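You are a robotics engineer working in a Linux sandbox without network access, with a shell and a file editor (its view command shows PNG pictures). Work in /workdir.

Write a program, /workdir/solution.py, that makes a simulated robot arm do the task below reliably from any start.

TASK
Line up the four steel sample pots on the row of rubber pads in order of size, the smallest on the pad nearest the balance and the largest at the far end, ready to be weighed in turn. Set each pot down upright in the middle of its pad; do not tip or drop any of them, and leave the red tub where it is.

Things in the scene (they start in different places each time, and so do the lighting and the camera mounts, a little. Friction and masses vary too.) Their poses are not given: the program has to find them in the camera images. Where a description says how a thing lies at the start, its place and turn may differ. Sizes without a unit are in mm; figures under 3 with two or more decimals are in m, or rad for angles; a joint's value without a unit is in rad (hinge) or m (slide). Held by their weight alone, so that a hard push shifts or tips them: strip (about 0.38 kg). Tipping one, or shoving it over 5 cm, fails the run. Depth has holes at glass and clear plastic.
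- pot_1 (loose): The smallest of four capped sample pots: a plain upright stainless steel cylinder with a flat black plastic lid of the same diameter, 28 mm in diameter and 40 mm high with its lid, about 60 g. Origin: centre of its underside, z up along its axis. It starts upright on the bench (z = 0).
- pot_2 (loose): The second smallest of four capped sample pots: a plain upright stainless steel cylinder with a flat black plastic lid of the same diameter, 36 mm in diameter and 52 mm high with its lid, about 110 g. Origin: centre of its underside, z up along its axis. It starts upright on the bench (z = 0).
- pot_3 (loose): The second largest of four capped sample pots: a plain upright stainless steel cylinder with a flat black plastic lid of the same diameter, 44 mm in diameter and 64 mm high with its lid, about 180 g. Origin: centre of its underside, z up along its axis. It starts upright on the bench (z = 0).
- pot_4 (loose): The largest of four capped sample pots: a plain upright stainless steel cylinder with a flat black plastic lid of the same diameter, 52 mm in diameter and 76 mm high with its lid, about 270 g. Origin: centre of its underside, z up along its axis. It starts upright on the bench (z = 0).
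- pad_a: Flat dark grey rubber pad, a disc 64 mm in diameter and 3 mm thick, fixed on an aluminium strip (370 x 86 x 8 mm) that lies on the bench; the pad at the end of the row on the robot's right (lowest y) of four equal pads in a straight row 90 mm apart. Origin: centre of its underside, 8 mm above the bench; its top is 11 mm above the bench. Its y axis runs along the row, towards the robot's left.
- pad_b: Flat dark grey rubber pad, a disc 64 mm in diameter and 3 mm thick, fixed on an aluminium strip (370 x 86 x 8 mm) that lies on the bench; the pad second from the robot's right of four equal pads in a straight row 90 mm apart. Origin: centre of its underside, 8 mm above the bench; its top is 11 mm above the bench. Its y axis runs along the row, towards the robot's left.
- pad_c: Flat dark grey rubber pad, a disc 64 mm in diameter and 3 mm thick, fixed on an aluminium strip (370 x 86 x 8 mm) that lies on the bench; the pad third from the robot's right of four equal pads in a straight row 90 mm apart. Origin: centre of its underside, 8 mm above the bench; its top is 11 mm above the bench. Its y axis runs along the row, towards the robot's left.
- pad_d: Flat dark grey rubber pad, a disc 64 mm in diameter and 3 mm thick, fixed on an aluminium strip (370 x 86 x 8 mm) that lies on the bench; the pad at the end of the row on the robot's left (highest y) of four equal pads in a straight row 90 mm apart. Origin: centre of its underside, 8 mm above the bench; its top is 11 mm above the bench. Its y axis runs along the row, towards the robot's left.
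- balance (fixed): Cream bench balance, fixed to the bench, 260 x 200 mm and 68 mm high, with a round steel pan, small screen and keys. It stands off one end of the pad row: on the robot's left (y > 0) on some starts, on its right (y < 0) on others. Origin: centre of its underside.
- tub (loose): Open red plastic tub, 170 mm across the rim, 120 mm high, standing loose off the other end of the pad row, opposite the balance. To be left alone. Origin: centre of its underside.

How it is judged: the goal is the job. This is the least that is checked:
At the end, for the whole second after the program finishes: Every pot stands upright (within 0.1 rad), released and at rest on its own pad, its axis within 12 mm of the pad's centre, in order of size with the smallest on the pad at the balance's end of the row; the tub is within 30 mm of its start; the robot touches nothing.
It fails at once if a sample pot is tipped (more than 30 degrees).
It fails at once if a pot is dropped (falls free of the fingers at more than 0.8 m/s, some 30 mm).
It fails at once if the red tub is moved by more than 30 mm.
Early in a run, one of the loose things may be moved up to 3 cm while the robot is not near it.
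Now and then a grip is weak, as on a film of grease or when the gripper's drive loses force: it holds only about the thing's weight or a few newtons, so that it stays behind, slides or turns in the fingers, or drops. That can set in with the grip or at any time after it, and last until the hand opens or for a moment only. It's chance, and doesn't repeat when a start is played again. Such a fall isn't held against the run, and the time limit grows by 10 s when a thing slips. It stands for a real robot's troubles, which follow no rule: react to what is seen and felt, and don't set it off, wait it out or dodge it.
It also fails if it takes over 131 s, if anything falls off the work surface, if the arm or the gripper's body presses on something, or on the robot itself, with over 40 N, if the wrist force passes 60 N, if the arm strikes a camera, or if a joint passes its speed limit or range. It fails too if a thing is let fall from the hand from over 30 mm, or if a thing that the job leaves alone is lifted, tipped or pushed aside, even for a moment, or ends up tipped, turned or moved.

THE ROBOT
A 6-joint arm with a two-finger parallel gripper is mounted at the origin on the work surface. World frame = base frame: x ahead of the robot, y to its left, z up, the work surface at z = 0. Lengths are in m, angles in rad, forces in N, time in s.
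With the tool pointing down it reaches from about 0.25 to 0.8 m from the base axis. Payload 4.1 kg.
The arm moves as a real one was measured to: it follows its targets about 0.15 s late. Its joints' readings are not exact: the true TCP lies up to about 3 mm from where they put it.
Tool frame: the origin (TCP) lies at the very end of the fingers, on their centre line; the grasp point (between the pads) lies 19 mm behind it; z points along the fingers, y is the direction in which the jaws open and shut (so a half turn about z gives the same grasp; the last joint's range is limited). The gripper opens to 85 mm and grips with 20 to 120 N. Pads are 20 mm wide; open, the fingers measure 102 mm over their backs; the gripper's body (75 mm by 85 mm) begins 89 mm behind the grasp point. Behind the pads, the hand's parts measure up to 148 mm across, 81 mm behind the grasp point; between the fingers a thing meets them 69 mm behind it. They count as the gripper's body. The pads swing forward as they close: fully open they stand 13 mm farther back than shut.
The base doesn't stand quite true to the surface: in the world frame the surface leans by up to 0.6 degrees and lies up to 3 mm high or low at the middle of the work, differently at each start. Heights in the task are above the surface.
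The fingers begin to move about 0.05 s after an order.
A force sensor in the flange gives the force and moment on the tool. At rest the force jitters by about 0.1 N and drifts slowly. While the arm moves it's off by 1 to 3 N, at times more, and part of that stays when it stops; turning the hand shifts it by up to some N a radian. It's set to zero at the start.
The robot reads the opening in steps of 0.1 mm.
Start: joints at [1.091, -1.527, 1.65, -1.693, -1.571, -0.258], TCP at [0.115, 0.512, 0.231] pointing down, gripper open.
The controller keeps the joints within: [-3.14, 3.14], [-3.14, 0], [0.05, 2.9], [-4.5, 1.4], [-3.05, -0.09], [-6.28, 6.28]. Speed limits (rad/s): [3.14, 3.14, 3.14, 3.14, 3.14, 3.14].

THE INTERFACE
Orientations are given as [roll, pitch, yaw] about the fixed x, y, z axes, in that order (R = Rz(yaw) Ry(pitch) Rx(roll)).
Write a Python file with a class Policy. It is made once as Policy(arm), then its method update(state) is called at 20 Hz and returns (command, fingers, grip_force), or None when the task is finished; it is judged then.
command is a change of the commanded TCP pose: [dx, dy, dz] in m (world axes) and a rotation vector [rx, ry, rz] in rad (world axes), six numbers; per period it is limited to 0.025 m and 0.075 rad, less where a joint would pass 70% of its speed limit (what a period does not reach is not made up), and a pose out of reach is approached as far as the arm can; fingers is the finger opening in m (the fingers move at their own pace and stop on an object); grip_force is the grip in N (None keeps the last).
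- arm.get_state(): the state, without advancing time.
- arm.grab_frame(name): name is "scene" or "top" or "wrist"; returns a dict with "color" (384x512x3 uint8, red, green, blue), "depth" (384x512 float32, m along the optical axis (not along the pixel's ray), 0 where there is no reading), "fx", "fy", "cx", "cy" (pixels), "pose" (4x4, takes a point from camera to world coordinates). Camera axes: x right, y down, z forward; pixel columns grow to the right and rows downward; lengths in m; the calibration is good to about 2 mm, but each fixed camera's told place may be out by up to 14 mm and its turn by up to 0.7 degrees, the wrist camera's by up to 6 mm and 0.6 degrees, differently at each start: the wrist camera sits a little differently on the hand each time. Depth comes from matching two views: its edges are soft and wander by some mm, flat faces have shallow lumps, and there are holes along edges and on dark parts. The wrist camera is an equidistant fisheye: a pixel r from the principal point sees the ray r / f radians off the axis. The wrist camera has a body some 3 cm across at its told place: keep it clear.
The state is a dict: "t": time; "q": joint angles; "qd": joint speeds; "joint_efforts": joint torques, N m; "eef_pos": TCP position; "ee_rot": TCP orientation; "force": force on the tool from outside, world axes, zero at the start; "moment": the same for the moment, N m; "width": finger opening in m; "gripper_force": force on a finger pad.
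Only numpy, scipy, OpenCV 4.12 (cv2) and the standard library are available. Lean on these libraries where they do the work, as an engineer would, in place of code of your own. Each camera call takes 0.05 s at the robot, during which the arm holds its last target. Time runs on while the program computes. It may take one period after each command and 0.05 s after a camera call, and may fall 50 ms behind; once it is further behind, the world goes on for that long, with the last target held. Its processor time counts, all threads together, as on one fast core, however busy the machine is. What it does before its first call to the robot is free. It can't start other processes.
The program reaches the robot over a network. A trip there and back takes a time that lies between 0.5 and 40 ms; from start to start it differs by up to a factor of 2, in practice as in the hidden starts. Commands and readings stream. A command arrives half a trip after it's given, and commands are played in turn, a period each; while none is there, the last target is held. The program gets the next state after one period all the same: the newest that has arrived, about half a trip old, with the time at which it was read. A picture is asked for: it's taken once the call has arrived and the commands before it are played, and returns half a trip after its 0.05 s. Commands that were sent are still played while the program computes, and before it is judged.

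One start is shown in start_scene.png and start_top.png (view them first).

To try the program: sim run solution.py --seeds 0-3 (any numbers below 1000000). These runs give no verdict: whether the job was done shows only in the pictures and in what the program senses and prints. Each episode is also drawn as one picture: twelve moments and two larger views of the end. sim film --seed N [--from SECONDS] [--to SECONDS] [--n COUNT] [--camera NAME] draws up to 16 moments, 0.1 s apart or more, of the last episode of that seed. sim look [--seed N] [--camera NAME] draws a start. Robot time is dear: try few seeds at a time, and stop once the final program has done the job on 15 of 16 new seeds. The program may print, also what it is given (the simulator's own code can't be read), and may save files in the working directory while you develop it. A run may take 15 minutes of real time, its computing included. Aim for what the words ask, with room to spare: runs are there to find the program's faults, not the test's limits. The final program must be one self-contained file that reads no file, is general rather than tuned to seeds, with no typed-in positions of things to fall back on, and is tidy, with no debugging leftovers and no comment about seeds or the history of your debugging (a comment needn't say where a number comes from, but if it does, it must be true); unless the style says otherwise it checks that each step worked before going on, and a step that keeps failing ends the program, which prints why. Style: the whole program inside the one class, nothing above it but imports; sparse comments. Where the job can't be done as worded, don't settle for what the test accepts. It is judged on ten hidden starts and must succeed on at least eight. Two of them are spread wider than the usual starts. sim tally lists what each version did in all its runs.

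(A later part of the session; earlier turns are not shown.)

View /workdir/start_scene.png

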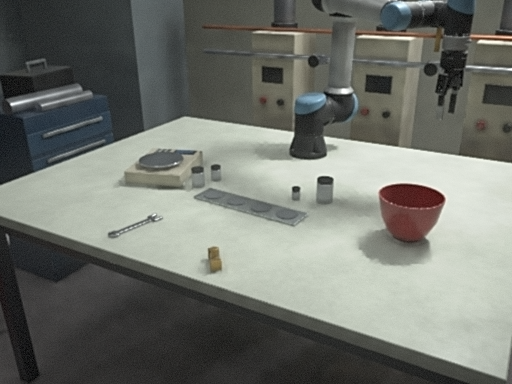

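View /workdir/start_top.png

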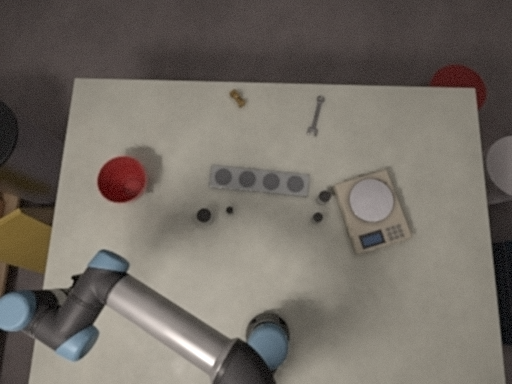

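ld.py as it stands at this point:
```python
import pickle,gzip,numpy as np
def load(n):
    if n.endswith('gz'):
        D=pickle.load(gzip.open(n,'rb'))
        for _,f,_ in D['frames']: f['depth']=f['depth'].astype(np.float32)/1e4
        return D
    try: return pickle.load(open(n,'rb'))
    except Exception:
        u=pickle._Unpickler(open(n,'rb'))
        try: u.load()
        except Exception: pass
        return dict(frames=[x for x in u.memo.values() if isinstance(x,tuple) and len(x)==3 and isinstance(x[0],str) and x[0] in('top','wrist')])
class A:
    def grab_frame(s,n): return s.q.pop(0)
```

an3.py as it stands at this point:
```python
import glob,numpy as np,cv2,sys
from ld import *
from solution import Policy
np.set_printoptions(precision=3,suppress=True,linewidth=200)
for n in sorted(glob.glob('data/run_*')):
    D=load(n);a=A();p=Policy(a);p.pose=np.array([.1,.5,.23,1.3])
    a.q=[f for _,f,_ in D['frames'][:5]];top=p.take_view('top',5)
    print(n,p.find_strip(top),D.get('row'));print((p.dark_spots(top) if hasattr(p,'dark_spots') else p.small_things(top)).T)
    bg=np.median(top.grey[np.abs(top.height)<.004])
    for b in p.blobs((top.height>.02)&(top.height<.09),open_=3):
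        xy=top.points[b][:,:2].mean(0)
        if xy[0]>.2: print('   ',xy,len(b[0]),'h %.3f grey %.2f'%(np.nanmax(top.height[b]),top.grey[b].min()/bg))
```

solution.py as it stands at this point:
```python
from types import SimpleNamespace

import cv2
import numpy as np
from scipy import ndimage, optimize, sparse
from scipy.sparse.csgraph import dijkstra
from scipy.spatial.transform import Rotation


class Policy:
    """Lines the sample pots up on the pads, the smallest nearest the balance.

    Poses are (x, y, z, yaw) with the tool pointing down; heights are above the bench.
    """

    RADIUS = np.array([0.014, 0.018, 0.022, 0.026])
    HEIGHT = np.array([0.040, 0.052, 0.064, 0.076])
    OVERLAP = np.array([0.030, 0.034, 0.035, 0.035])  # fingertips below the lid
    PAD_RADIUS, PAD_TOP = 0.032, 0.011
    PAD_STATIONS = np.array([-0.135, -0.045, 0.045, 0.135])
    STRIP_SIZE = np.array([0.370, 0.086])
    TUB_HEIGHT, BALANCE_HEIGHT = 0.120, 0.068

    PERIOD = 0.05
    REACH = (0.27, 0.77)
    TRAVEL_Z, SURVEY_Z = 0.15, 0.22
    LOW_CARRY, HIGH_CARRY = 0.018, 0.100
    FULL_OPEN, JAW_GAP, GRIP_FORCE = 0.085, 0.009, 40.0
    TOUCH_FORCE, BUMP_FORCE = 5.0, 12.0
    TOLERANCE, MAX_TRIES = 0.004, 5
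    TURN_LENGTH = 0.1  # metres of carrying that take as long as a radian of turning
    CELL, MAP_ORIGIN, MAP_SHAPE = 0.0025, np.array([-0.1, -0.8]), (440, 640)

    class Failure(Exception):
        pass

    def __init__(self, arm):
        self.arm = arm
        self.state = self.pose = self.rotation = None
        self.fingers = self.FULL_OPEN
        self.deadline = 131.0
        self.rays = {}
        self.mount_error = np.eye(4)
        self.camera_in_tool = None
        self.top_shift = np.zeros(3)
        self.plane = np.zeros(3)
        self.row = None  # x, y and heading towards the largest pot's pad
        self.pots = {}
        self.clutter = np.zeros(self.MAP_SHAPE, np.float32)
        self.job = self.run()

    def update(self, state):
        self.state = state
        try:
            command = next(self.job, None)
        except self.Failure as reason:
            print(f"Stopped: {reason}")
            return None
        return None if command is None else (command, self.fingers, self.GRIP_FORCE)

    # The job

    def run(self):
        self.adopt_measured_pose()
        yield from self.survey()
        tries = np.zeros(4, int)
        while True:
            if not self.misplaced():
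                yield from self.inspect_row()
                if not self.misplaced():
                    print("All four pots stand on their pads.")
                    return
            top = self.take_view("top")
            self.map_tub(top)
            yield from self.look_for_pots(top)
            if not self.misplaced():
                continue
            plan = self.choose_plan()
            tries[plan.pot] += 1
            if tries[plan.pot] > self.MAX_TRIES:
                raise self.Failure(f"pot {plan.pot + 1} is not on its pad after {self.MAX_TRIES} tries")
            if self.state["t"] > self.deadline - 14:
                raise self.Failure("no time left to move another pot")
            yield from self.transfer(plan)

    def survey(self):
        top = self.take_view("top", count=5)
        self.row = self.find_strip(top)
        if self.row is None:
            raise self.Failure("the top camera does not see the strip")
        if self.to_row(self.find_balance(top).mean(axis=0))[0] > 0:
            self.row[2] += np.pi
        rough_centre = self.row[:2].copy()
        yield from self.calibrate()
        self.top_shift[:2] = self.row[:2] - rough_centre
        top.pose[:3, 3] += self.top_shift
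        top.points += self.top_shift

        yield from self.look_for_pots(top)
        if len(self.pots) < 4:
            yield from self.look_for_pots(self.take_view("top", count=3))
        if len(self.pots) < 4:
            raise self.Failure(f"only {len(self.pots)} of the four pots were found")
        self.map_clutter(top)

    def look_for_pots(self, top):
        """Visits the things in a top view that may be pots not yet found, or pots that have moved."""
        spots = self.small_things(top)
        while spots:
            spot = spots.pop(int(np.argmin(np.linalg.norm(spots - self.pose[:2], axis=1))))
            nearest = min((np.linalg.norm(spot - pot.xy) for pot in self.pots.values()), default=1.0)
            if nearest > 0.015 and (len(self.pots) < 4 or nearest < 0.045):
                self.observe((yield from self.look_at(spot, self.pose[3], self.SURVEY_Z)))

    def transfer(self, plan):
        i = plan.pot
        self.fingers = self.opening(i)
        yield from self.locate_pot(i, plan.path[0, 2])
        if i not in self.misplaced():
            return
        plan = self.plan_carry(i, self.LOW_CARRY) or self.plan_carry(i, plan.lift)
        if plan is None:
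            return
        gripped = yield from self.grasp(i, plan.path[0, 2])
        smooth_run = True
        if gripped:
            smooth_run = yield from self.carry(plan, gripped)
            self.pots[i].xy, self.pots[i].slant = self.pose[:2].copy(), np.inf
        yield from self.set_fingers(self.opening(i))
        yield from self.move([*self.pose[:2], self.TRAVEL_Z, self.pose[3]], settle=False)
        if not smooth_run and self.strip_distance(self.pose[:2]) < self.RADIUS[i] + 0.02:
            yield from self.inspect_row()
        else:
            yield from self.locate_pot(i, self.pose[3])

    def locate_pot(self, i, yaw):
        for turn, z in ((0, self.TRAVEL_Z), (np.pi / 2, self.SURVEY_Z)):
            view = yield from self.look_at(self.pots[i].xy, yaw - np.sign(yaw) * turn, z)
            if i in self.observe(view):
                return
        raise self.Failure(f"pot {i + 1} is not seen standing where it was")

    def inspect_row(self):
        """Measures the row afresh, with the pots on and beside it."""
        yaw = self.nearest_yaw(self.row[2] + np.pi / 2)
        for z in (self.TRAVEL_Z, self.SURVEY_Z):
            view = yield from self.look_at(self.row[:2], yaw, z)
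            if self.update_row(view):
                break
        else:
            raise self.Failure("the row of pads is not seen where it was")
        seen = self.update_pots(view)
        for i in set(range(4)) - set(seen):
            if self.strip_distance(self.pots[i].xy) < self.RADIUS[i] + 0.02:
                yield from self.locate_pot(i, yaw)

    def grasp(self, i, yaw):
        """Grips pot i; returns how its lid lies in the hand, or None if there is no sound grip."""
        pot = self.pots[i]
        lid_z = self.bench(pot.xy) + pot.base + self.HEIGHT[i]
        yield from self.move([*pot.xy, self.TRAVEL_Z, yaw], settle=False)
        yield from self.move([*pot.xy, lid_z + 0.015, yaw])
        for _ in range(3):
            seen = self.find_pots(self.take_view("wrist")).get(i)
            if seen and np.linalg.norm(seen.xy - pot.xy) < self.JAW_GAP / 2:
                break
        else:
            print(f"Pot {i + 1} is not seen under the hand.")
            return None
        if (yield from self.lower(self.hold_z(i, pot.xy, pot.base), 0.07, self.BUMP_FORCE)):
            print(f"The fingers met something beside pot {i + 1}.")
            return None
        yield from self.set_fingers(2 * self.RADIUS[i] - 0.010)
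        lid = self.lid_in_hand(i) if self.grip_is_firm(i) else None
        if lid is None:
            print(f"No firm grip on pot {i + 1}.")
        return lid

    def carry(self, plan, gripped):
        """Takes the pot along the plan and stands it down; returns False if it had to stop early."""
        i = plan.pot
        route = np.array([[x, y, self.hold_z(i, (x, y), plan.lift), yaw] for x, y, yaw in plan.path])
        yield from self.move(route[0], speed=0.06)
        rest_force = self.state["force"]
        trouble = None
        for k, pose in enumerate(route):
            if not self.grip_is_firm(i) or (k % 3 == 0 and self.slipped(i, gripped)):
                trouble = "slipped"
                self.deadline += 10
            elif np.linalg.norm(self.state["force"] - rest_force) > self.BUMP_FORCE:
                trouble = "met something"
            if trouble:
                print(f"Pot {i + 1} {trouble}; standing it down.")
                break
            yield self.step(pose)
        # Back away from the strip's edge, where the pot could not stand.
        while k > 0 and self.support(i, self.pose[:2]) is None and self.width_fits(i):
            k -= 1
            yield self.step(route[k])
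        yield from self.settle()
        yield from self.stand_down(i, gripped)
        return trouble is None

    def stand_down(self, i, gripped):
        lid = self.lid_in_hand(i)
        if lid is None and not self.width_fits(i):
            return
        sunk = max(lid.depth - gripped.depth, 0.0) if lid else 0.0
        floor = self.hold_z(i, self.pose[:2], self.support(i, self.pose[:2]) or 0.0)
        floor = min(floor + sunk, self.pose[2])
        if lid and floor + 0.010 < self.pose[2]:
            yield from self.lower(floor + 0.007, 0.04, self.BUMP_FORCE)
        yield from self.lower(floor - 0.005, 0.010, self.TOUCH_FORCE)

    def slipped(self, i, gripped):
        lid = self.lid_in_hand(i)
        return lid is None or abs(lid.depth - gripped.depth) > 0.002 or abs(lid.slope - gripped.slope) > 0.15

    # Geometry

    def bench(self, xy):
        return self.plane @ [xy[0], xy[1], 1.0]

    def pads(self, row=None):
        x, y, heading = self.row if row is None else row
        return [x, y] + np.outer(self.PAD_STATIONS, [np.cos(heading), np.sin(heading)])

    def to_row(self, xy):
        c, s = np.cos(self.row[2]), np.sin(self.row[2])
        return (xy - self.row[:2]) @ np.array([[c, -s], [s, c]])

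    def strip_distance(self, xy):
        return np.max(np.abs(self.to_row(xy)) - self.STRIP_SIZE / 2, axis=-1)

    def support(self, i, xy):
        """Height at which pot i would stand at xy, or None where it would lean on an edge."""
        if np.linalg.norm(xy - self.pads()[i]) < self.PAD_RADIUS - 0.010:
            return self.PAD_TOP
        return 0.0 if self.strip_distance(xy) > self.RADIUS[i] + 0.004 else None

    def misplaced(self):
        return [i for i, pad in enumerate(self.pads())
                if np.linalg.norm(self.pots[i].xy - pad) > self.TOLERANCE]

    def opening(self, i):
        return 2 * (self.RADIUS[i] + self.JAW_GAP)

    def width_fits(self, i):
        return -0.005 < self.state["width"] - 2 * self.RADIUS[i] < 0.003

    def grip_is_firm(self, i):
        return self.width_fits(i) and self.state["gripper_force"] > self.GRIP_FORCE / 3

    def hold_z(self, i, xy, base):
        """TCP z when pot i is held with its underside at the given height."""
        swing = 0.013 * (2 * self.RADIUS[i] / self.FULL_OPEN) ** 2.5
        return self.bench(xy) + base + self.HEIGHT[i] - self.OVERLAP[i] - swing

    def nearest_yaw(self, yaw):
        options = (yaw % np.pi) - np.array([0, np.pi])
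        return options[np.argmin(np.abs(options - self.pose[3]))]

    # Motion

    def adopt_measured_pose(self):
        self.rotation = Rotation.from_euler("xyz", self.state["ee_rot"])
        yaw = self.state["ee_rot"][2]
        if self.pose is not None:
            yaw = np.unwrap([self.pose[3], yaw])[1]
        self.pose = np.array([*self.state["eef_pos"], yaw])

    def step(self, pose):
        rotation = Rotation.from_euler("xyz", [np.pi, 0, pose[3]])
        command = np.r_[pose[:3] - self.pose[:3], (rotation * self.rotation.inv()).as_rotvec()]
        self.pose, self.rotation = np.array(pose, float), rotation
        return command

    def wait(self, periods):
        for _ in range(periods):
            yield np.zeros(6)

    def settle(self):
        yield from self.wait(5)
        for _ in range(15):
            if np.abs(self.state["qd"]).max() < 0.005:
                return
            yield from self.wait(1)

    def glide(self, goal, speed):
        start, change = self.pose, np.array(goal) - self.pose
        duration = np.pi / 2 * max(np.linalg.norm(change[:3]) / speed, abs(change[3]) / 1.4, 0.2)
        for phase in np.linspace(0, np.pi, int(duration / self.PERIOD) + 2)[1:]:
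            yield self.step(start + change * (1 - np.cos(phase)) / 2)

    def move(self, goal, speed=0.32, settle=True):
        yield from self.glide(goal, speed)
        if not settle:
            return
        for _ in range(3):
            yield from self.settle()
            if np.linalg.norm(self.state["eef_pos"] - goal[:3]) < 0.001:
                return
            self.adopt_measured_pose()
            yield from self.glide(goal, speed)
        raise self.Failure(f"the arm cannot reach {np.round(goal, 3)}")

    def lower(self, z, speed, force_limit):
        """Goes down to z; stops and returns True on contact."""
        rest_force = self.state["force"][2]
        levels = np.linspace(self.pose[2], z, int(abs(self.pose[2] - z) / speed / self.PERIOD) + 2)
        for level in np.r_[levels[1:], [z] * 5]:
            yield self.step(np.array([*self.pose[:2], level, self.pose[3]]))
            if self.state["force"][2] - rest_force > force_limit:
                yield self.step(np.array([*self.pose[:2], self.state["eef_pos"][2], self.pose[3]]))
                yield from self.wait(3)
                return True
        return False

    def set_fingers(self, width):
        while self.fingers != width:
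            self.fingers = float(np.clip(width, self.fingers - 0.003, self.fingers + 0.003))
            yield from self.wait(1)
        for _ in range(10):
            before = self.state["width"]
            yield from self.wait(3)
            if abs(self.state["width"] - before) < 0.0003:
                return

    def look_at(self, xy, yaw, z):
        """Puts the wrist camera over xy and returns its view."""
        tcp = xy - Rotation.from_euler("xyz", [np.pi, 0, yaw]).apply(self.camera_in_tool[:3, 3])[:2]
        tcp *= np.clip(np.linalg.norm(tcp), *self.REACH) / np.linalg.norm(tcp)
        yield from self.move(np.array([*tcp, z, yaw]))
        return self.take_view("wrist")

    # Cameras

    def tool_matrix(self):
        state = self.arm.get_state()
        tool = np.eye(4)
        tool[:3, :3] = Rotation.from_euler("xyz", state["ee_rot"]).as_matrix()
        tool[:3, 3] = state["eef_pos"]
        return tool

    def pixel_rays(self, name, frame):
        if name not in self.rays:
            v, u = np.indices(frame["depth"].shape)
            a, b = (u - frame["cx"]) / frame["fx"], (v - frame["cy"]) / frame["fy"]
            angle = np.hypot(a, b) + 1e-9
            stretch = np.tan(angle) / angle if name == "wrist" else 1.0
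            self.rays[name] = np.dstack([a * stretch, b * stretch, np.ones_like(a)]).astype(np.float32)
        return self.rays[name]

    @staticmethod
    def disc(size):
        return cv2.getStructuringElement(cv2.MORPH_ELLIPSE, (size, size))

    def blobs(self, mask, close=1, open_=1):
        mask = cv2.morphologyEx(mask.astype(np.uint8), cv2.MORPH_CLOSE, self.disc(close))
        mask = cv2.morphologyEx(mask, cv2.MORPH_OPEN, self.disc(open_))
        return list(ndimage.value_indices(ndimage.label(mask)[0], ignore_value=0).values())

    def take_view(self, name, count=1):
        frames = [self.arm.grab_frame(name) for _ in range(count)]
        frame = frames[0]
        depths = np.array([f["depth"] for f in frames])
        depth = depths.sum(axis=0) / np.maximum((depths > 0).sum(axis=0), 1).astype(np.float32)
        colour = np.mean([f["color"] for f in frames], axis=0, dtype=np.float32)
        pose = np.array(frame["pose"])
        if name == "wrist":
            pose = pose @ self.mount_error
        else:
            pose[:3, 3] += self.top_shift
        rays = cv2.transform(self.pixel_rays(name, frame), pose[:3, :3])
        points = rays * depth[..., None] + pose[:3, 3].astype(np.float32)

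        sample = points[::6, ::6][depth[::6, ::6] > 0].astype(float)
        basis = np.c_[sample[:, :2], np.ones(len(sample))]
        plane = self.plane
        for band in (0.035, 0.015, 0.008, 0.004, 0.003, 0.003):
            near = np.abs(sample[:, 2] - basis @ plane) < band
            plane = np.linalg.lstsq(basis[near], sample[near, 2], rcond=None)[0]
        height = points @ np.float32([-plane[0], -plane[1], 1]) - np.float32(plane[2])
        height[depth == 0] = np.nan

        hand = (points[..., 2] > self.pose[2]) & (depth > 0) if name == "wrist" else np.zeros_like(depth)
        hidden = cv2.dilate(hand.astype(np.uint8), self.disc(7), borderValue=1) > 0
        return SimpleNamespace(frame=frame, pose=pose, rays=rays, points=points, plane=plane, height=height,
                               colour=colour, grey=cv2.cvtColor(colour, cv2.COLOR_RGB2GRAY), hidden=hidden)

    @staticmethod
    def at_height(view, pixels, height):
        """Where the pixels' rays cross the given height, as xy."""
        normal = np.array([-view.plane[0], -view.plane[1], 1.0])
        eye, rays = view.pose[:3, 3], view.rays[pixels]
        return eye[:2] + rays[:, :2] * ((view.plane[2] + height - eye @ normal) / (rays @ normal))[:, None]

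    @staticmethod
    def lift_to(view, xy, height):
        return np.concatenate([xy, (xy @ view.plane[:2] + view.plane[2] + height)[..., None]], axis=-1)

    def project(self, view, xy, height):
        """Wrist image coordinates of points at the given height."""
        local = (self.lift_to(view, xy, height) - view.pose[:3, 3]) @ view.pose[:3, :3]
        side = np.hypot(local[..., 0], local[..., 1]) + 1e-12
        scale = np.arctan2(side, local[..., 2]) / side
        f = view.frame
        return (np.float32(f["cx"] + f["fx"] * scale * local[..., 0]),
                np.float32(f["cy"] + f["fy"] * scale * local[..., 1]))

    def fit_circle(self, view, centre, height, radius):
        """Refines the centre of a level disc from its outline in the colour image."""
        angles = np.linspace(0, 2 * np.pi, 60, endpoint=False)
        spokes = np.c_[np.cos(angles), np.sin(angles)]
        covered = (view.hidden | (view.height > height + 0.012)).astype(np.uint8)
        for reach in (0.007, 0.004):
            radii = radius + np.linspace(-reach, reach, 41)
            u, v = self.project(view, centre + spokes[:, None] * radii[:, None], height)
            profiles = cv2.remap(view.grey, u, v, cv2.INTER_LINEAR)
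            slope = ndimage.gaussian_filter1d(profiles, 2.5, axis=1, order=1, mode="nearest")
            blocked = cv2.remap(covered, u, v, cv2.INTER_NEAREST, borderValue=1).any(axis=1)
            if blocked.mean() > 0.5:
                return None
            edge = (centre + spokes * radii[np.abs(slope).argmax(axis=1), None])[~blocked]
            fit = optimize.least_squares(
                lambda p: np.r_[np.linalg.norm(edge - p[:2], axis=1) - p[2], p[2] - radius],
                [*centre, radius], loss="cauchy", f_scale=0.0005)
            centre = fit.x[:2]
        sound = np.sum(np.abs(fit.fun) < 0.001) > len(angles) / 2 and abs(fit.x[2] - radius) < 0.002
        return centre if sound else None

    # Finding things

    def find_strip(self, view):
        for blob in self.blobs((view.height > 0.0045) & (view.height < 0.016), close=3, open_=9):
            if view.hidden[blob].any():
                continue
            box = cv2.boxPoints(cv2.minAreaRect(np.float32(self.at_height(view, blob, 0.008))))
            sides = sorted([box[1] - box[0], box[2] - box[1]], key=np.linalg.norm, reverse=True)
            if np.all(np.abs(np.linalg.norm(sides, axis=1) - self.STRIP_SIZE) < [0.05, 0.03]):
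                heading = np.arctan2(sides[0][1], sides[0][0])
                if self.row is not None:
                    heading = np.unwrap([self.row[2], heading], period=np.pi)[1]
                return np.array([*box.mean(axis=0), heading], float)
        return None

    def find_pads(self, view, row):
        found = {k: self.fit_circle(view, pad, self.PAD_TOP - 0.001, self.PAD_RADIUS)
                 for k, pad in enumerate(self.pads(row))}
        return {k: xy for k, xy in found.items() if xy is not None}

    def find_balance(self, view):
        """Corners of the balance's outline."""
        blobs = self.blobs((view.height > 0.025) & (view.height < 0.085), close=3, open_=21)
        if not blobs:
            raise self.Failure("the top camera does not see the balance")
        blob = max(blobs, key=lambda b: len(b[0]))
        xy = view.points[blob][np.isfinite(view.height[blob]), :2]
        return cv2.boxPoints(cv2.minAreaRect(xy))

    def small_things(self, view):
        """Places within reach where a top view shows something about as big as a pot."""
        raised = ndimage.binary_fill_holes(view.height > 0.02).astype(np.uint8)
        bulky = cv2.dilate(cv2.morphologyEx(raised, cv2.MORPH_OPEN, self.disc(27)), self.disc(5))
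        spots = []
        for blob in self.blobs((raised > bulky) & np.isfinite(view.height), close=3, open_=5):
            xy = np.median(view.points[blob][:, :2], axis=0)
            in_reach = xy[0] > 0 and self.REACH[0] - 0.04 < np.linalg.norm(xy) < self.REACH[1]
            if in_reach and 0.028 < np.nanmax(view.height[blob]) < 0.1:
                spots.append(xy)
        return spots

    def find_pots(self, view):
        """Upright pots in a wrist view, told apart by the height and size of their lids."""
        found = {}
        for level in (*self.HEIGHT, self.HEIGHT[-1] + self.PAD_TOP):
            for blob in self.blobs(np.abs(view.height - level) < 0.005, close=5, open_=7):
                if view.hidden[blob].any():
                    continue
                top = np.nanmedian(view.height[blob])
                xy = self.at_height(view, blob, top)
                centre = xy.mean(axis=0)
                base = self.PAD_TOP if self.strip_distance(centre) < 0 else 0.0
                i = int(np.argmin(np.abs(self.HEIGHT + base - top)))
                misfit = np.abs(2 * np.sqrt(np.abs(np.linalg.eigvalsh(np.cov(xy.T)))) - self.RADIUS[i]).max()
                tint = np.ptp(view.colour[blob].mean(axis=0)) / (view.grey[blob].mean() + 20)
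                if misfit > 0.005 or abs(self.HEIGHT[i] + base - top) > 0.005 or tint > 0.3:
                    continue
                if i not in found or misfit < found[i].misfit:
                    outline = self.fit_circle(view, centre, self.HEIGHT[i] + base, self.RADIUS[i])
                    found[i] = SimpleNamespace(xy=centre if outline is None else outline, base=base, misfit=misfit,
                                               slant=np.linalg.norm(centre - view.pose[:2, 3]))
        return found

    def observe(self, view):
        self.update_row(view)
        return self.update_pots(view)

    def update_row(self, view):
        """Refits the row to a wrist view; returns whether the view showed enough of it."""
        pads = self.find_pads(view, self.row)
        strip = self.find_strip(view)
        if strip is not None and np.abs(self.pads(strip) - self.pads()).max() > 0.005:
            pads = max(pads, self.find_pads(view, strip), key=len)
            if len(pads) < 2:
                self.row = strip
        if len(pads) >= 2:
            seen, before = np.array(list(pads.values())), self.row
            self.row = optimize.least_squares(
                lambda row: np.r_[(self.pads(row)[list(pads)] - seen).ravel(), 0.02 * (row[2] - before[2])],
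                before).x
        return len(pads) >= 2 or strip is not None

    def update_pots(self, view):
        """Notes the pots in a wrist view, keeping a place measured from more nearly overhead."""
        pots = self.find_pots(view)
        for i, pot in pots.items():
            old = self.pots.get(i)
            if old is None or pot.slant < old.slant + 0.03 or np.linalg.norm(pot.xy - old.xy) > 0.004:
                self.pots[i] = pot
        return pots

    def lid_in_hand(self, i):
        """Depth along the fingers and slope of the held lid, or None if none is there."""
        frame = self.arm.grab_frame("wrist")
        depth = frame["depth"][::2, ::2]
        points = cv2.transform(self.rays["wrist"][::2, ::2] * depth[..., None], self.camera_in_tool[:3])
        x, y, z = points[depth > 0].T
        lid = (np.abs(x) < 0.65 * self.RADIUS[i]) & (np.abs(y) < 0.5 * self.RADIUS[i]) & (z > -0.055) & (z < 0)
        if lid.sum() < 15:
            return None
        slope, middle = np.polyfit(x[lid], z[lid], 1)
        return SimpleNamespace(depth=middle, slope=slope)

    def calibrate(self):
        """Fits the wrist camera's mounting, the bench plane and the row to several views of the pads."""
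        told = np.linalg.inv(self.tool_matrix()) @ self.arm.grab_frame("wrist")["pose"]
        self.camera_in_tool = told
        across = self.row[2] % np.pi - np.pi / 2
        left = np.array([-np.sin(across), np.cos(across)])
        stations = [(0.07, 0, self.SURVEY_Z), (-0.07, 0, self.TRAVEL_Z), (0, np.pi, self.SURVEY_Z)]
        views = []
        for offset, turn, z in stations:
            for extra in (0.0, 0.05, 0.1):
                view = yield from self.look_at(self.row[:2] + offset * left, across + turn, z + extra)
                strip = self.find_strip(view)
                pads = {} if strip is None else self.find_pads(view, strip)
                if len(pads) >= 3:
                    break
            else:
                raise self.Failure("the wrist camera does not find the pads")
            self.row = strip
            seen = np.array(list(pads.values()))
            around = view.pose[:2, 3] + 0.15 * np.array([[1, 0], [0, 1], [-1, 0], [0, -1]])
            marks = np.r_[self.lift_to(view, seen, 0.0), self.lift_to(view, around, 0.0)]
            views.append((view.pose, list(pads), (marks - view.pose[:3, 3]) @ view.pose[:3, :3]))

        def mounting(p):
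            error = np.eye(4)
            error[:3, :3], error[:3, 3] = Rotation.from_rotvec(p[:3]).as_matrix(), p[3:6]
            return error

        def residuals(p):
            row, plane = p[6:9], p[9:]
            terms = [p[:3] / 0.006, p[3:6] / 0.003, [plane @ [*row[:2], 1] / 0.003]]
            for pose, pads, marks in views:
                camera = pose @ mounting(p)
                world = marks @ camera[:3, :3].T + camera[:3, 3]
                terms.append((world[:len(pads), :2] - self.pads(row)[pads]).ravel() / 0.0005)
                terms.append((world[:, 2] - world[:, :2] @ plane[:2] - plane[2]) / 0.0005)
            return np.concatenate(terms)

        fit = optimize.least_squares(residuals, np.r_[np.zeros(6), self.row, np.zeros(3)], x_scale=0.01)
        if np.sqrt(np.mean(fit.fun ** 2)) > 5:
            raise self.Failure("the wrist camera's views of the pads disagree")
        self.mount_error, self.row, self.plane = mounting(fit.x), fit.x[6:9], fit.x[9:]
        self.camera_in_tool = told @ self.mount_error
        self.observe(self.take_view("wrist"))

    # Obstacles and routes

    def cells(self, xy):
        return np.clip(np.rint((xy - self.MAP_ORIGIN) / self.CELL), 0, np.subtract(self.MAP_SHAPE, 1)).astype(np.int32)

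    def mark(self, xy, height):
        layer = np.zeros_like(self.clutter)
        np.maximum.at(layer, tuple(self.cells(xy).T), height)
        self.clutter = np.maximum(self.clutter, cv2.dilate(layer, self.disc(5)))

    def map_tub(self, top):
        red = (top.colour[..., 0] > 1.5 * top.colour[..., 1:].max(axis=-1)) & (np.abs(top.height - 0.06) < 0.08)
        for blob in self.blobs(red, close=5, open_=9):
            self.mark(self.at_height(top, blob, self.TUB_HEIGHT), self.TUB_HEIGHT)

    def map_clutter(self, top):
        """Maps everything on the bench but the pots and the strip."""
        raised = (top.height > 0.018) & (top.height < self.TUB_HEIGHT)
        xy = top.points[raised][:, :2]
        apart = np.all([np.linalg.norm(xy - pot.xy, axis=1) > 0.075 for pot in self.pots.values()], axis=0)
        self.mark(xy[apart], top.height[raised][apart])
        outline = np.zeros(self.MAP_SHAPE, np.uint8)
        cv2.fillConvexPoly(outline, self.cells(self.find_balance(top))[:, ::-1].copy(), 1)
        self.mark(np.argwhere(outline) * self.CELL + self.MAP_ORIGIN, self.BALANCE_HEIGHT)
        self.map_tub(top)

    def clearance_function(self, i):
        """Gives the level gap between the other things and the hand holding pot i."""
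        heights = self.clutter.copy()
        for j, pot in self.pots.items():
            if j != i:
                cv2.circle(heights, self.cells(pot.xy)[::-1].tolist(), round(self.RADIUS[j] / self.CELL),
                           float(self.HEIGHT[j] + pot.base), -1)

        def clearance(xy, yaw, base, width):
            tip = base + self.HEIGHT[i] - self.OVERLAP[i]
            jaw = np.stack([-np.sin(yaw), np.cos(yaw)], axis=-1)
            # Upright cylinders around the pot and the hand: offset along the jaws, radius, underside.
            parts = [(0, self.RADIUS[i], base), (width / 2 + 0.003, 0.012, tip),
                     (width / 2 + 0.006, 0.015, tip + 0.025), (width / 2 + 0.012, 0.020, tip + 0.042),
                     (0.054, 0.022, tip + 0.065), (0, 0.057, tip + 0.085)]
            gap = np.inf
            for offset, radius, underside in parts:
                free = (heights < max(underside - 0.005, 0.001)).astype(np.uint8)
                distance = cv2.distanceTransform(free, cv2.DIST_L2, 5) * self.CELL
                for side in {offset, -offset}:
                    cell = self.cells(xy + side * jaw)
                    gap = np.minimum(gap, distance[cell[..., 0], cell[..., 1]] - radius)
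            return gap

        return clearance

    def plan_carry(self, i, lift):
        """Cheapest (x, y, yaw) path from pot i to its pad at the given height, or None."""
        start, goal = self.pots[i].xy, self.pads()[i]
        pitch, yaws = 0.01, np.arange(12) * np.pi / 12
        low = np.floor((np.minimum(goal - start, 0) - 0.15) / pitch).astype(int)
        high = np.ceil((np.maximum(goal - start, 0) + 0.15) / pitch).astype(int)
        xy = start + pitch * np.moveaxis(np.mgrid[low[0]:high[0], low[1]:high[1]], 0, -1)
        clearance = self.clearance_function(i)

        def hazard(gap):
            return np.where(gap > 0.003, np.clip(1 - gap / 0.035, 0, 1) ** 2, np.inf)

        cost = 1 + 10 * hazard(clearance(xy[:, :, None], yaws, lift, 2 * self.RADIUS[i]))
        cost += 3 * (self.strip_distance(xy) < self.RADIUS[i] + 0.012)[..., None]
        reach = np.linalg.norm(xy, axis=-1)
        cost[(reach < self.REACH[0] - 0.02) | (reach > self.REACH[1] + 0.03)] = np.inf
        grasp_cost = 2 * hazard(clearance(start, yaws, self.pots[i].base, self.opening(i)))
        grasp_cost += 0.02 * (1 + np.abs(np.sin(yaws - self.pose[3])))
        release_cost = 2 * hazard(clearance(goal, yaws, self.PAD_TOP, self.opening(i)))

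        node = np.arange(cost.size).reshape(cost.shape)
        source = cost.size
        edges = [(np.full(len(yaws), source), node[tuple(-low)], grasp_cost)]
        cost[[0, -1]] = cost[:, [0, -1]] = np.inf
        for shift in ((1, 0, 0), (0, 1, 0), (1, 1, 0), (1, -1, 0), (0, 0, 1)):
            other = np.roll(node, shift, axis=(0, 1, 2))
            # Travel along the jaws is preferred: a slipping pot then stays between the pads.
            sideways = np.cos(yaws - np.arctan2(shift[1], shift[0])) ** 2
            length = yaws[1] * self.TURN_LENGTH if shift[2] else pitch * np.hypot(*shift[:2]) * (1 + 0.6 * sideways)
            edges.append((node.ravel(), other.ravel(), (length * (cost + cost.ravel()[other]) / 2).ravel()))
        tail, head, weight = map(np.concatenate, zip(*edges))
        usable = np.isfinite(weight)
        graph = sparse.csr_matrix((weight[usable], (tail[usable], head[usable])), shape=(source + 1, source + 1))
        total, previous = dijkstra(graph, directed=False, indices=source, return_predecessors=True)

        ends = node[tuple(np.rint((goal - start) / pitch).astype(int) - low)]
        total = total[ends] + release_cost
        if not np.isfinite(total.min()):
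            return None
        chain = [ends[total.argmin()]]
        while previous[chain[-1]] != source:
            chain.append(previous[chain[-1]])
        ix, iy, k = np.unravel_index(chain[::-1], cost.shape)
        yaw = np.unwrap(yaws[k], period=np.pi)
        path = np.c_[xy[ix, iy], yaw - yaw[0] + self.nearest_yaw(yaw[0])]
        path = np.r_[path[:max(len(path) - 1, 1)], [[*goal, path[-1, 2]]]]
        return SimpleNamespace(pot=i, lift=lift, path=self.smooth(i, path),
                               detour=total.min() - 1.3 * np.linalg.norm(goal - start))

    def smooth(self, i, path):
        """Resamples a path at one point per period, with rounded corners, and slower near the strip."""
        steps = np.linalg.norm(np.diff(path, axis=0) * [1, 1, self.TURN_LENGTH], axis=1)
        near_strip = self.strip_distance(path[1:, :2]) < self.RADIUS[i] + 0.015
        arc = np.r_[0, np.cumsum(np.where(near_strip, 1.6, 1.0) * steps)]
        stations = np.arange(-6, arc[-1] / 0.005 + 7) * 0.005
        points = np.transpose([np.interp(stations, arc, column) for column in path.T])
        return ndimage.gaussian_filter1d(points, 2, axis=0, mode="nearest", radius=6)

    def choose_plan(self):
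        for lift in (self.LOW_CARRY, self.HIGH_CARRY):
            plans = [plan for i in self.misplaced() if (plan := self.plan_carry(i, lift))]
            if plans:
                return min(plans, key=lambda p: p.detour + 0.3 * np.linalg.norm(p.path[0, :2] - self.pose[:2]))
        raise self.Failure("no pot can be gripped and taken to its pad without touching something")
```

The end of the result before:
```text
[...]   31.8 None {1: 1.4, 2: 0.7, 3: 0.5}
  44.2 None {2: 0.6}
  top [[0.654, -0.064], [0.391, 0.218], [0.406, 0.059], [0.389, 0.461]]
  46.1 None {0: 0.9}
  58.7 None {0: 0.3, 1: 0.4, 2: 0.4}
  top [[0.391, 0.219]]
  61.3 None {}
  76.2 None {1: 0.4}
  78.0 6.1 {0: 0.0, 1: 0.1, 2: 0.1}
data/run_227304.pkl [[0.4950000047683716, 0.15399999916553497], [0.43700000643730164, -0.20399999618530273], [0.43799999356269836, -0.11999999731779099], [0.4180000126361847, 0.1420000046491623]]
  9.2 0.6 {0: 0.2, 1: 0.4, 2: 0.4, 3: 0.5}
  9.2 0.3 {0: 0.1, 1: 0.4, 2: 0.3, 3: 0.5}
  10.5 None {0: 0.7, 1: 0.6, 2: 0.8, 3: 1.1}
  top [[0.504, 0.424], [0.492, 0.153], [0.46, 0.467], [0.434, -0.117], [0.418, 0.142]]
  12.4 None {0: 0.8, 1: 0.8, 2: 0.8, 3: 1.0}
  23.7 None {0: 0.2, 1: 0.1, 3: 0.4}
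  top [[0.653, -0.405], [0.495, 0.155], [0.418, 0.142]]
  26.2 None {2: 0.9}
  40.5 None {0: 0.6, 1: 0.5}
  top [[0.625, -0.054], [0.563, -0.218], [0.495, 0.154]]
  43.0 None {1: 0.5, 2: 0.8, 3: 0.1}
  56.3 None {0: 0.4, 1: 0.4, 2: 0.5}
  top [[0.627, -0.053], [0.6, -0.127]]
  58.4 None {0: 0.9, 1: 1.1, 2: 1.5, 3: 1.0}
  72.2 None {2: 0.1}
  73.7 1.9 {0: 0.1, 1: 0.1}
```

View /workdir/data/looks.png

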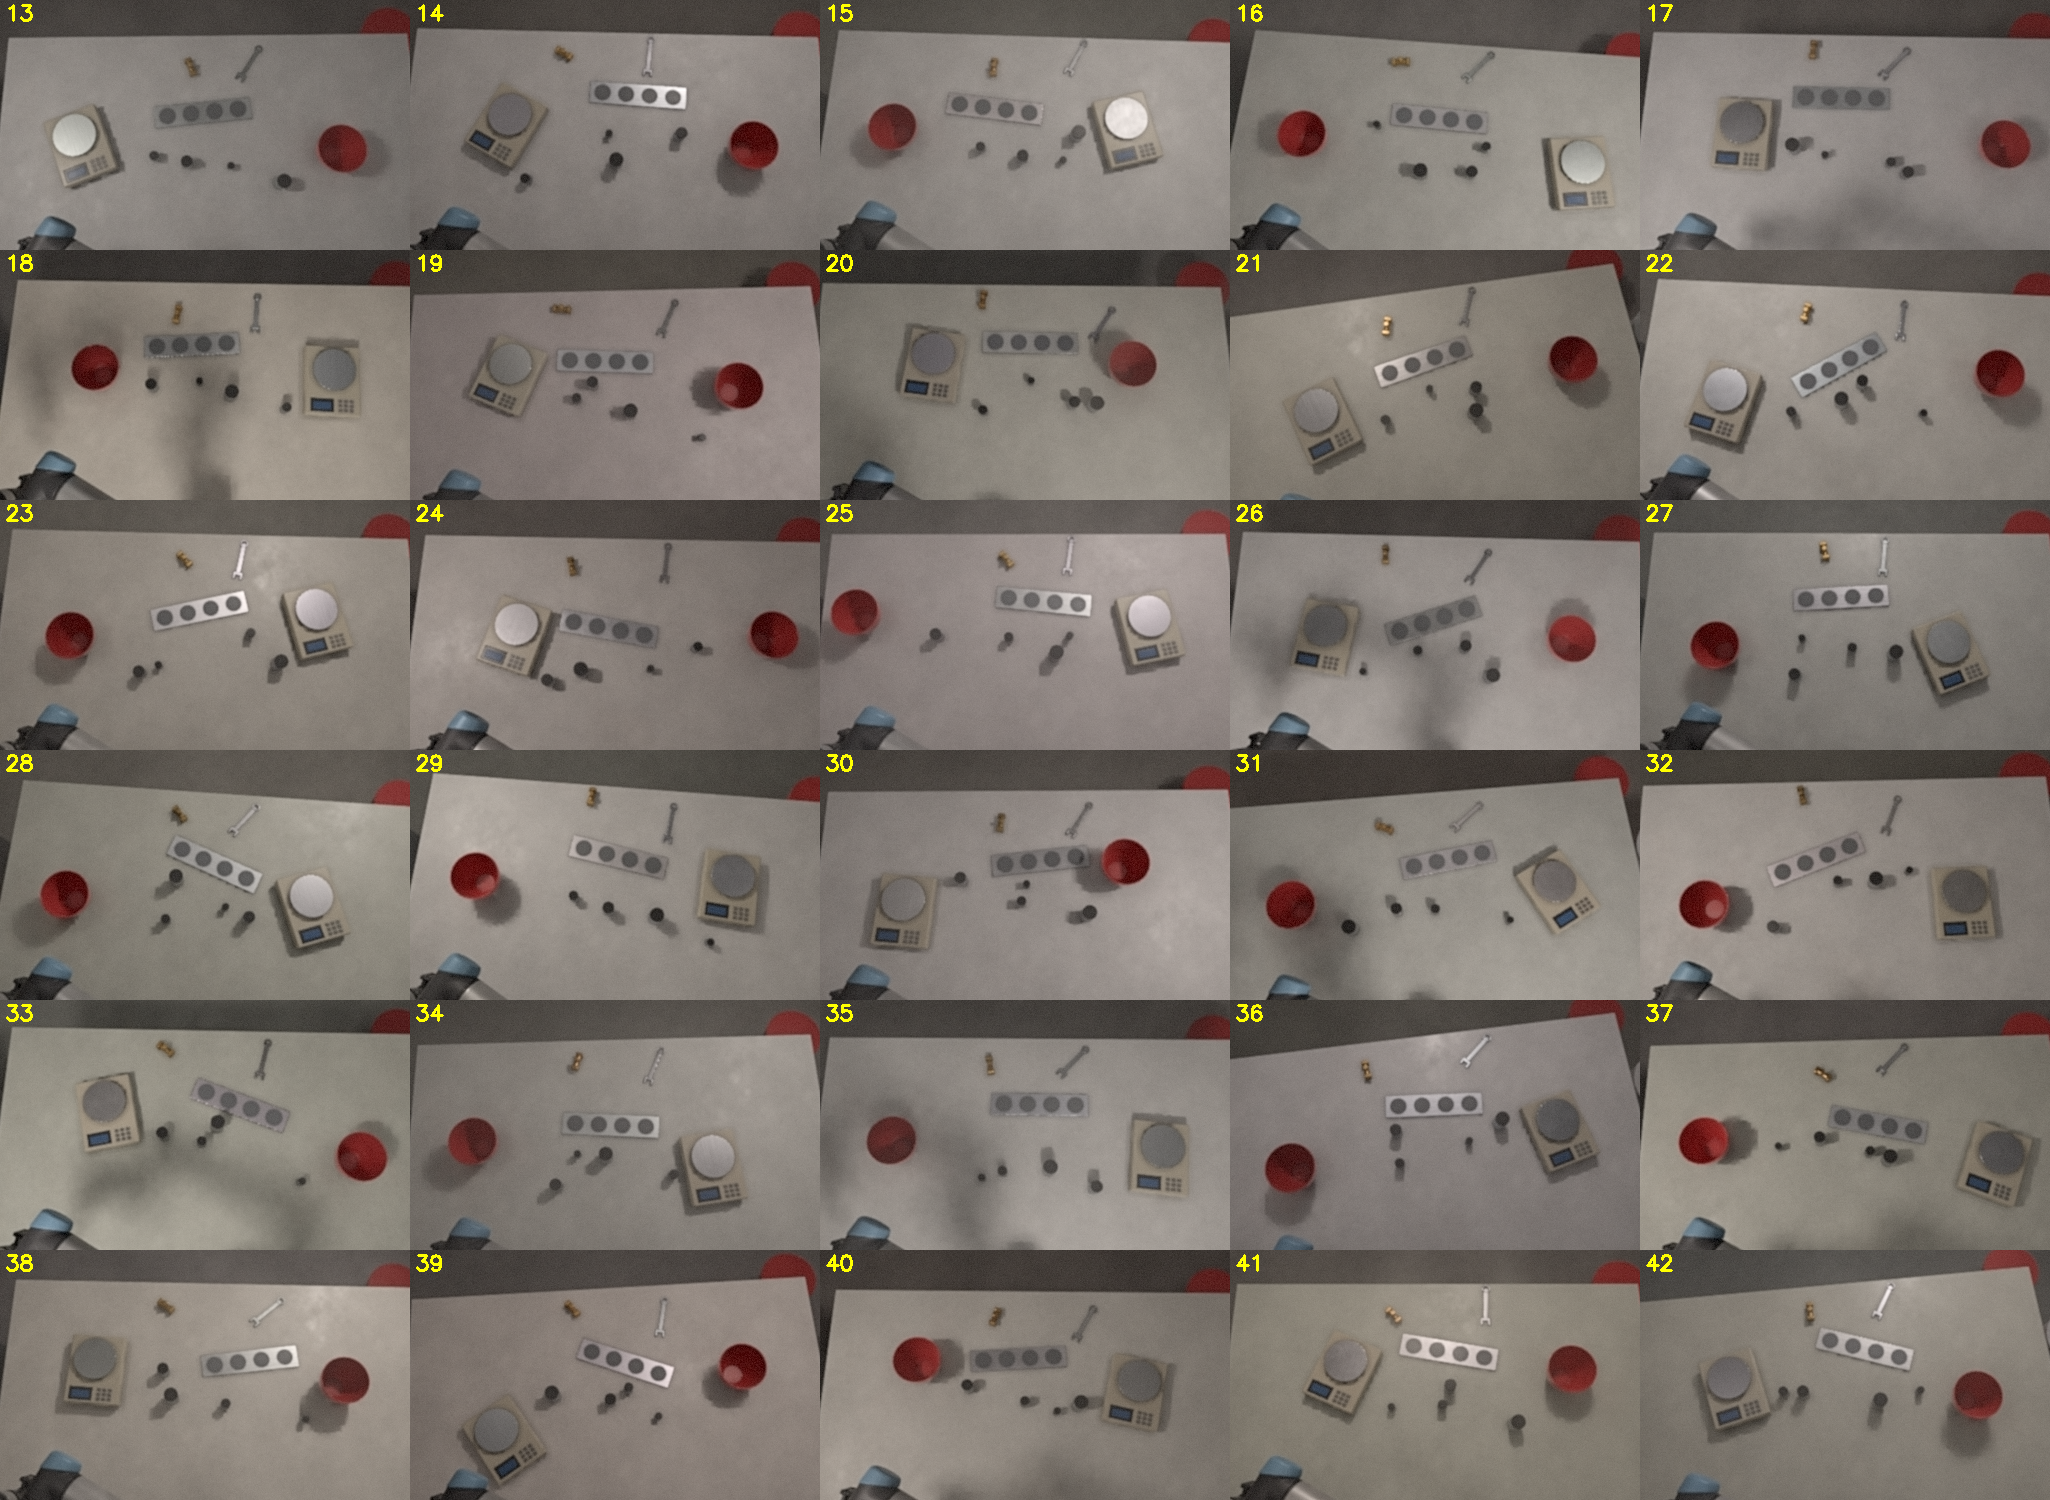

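```bash
cd /workdir; cat > ed.py <<'E'
class Ed:
    def __init__(s,n): s.n=n; s.s=open(n).read()
    def rep(s,a,b):
        assert s.s.count(a)==1,(s.s.count(a),a)
        s.s=s.s.replace(a,b)
    def between(s,a,b,new):
        i=s.s.index(a);j=s.s.index(b,i)
        s.s=s.s[:i]+new+s.s[j:]
    def save(s): open(s.n,'w').write(s.s)
E
python3 - <<'E'
from ed import Ed
e=Ed('solution.py')
e.rep("    LOW_CARRY, HIGH_CARRY = 0.018, 0.100\n","""    # Carrying height and least gap to the (padded) obstacle map, in order of preference.
    CARRY_MODES = ((0.018, 0.003), (0.100, 0.003), (0.018, -0.006), (0.100, -0.006))
""")
e.rep("""        plan = self.plan_carry(i, self.LOW_CARRY) or self.plan_carry(i, plan.lift)
        if plan is None:
            return
""","""        plan = self.choose_plan([i], self.CARRY_MODES[:plan.rank + 1])
        if plan is None:
            return
""")
e.rep("""            plan = self.choose_plan()
""","""            plan = self.choose_plan(self.misplaced(), self.CARRY_MODES)
            if plan is None:
                raise self.Failure("no pot can be gripped and taken to its pad without touching something")
""")
e.s=e.s[:e.s.index("    def choose_plan")]+'''    def choose_plan(self, pots, modes):
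        for rank, mode in enumerate(modes):
            plans = [plan for i in pots if (plan := self.plan_carry(i, *mode))]
            if plans:
                best = min(plans, key=lambda p: p.detour + 0.3 * np.linalg.norm(p.path[0, :2] - self.pose[:2]))
                best.rank = rank
                return best
        return None
'''
e.rep("def plan_carry(self, i, lift):","def plan_carry(self, i, lift, least_gap):")
e.rep("gap > 0.003, np.clip(1 - gap / 0.035, 0, 1) ** 2","gap > least_gap, np.maximum(1 - gap / 0.035, 0) ** 2")
e.rep("""                           float(self.HEIGHT[j] + pot.base), -1)
""","""                           float(self.HEIGHT[j] + pot.base), -1)
        cv2.circle(heights, self.cells(self.pots[i].xy)[::-1].tolist(), round(self.RADIUS[i] / self.CELL) + 2, 0, -1)
""")
e.between("    def fit_circle","    # Finding things",'''    def fit_circle(self, view, guess, height, radius):
        """Centre of a level disc, from its outline in the colour image or, failing that, in the depth."""
        angles = np.linspace(0, 2 * np.pi, 60, endpoint=False)
        spokes = np.c_[np.cos(angles), np.sin(angles)]
        covered = (view.hidden | (view.height > height + 0.012)).astype(np.uint8)
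        for image, scatter in ((view.grey, 0.001), (view.relief, 0.002)):
            centre = guess
            for reach in (0.007, 0.004):
                radii = radius + np.linspace(-reach, reach, 41)
                u, v = self.project(view, centre + spokes[:, None] * radii[:, None], height)
                profiles = cv2.remap(image, u, v, cv2.INTER_LINEAR)
                slope = ndimage.gaussian_filter1d(profiles, 2.5, axis=1, order=1, mode="nearest")
                blocked = cv2.remap(covered, u, v, cv2.INTER_NEAREST, borderValue=1).any(axis=1)
                if blocked.mean() > 0.5:
                    return None
                edge = (centre + spokes * radii[np.abs(slope).argmax(axis=1), None])[~blocked]
                fit = optimize.least_squares(
                    lambda p: np.r_[np.linalg.norm(edge - p[:2], axis=1) - p[2], p[2] - radius],
                    [*centre, radius], loss="cauchy", f_scale=scatter / 2)
                centre = fit.x[:2]
            on_circle = np.abs(fit.fun) < scatter
            if on_circle.sum() > max(30, 0.65 * len(edge)) and abs(fit.x[2] - radius) < 0.002:
                return centre
        return None

''')
e.rep("""        return SimpleNamespace(frame=frame, pose=pose, rays=rays, points=points, plane=plane, height=height,
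                               colour""","""        relief = cv2.medianBlur(np.nan_to_num(height), 5)
        return SimpleNamespace(frame=frame, pose=pose, rays=rays, points=points, plane=plane, height=height, relief=relief,
                               colour""")
e.between("        if strip is not None and np.abs","        if len(pads) >= 2:",'''        shift = np.inf if strip is None else np.abs(self.pads(strip) - self.pads()).max()
        if 0.005 < shift < np.inf:
            pads = max(self.find_pads(view, strip), pads, key=len)
''')
e.rep("0.02 * (row[2] - before[2])","0.04 * (row[2] - before[2])")
e.rep("len(pads) >= 2 or strip is not None","len(pads) >= 2 or shift < 0.010")
e.save()
E
cat > an5.py <<'E'
import glob,numpy as np,cv2,sys
from ld import *
from solution import Policy
np.set_printoptions(precision=3,suppress=True,linewidth=200)
for n in sorted(glob.glob('data/run_*'))[-2:]:
    D=load(n);a=A();p=Policy(a);p.pose=np.array([.1,.5,.23,1.3])
    if 'row' not in D: continue
    p.row=D['row'];p.mount_error=D['me'];p.plane=D['plane']
    for nm,f,st in D['frames'][5:]:
        a.q=[f];p.pose[:3]=st['eef_pos']
        if nm=='wrist' and st['t']>2 and p.pose[2]>.14:
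            v=p.take_view('wrist');o=[];q=[]
            for k in range(2):
                pd=p.find_pads(v,p.row);o.append({k:round(float(np.linalg.norm(x-p.pads()[k]))*1e3,1) for k,x in pd.items()});q.append(p.find_pots(v))
                if k==0: wrong=len(p.find_pads(v,p.row+[.02,0.005,0]))
                v.grey=np.random.rand(384,512).astype('f4')
            print('  %.1f'%st['t'],*o,'wrong',wrong,{i:round(float(np.linalg.norm(q[0][i].xy-q[1][i].xy))*1e3,1) for i in q[0]})
E
python3 an5.py
```

```text
  4.2 {0: 0.5, 1: 0.5, 2: 0.8, 3: 0.6} {0: 0.4, 1: 0.1, 2: 0.7, 3: 0.4} wrong 0 {0: 4.1, 1: 2.3, 3: 1.0}
  5.3 {0: 0.2, 1: 0.2, 2: 0.6, 3: 0.6} {0: 0.8, 1: 0.4, 2: 0.5, 3: 0.6} wrong 0 {}
  9.3 {0: 0.4, 1: 0.5, 2: 0.7, 3: 0.5} {0: 0.6, 1: 0.7, 2: 0.9, 3: 1.1} wrong 0 {1: 1.7}
  9.3 {0: 0.4, 1: 0.4, 2: 0.8, 3: 0.5} {0: 0.4, 1: 0.9, 2: 0.9, 3: 1.0} wrong 1 {1: 1.2}
  12.6 {} {} wrong 0 {0: 3.1, 2: 0.0}
  13.3 {} {} wrong 0 {0: 4.2, 2: 0.0}
  14.0 {} {} wrong 0 {0: 4.3, 2: 1.1}
  16.4 {1: 1.1, 2: 1.0} {1: 0.7, 2: 0.5} wrong 0 {0: 1.7, 1: 2.0, 3: 0.8}
  18.3 {0: 0.2, 1: 0.2, 2: 0.6, 3: 0.9} {0: 0.9, 1: 0.3, 2: 0.4, 3: 0.5} wrong 0 {1: 0.7}
  29.6 {0: 0.3, 1: 0.3, 2: 0.6} {0: 0.0, 1: 0.2, 2: 0.2} wrong 0 {1: 0.8}
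  31.8 {1: 1.4, 2: 1.2, 3: 0.5} {1: 0.7, 2: 1.2, 3: 1.0} wrong 0 {0: 2.1, 1: 1.7, 2: 3.0, 3: 0.3}
  44.2 {2: 0.6} {2: 0.8} wrong 0 {3: 0.2}
  46.1 {0: 0.8, 1: 0.9, 2: 1.4} {0: 0.8, 1: 0.9, 2: 1.4} wrong 0 {0: 0.5, 1: 4.1}
  58.7 {0: 0.3, 1: 0.4, 2: 0.4} {0: 0.1, 1: 0.5, 2: 0.8} wrong 1 {0: 0.2, 1: 2.9}
  61.3 {} {} wrong 0 {2: 0.8}
  76.2 {1: 0.4} {1: 0.6} wrong 0 {1: 2.5, 2: 2.9}
Traceback (most recent call last):
  File "/workdir/an5.py", line 17, in <module>
    print('  %.1f'%st['t'],*o,'wrong',wrong,{i:round(float(np.linalg.norm(q[0][i].xy-q[1][i].xy))*1e3,1) for i in q[0]})
                                                                                     ~~~~^^^
KeyError: 0
```

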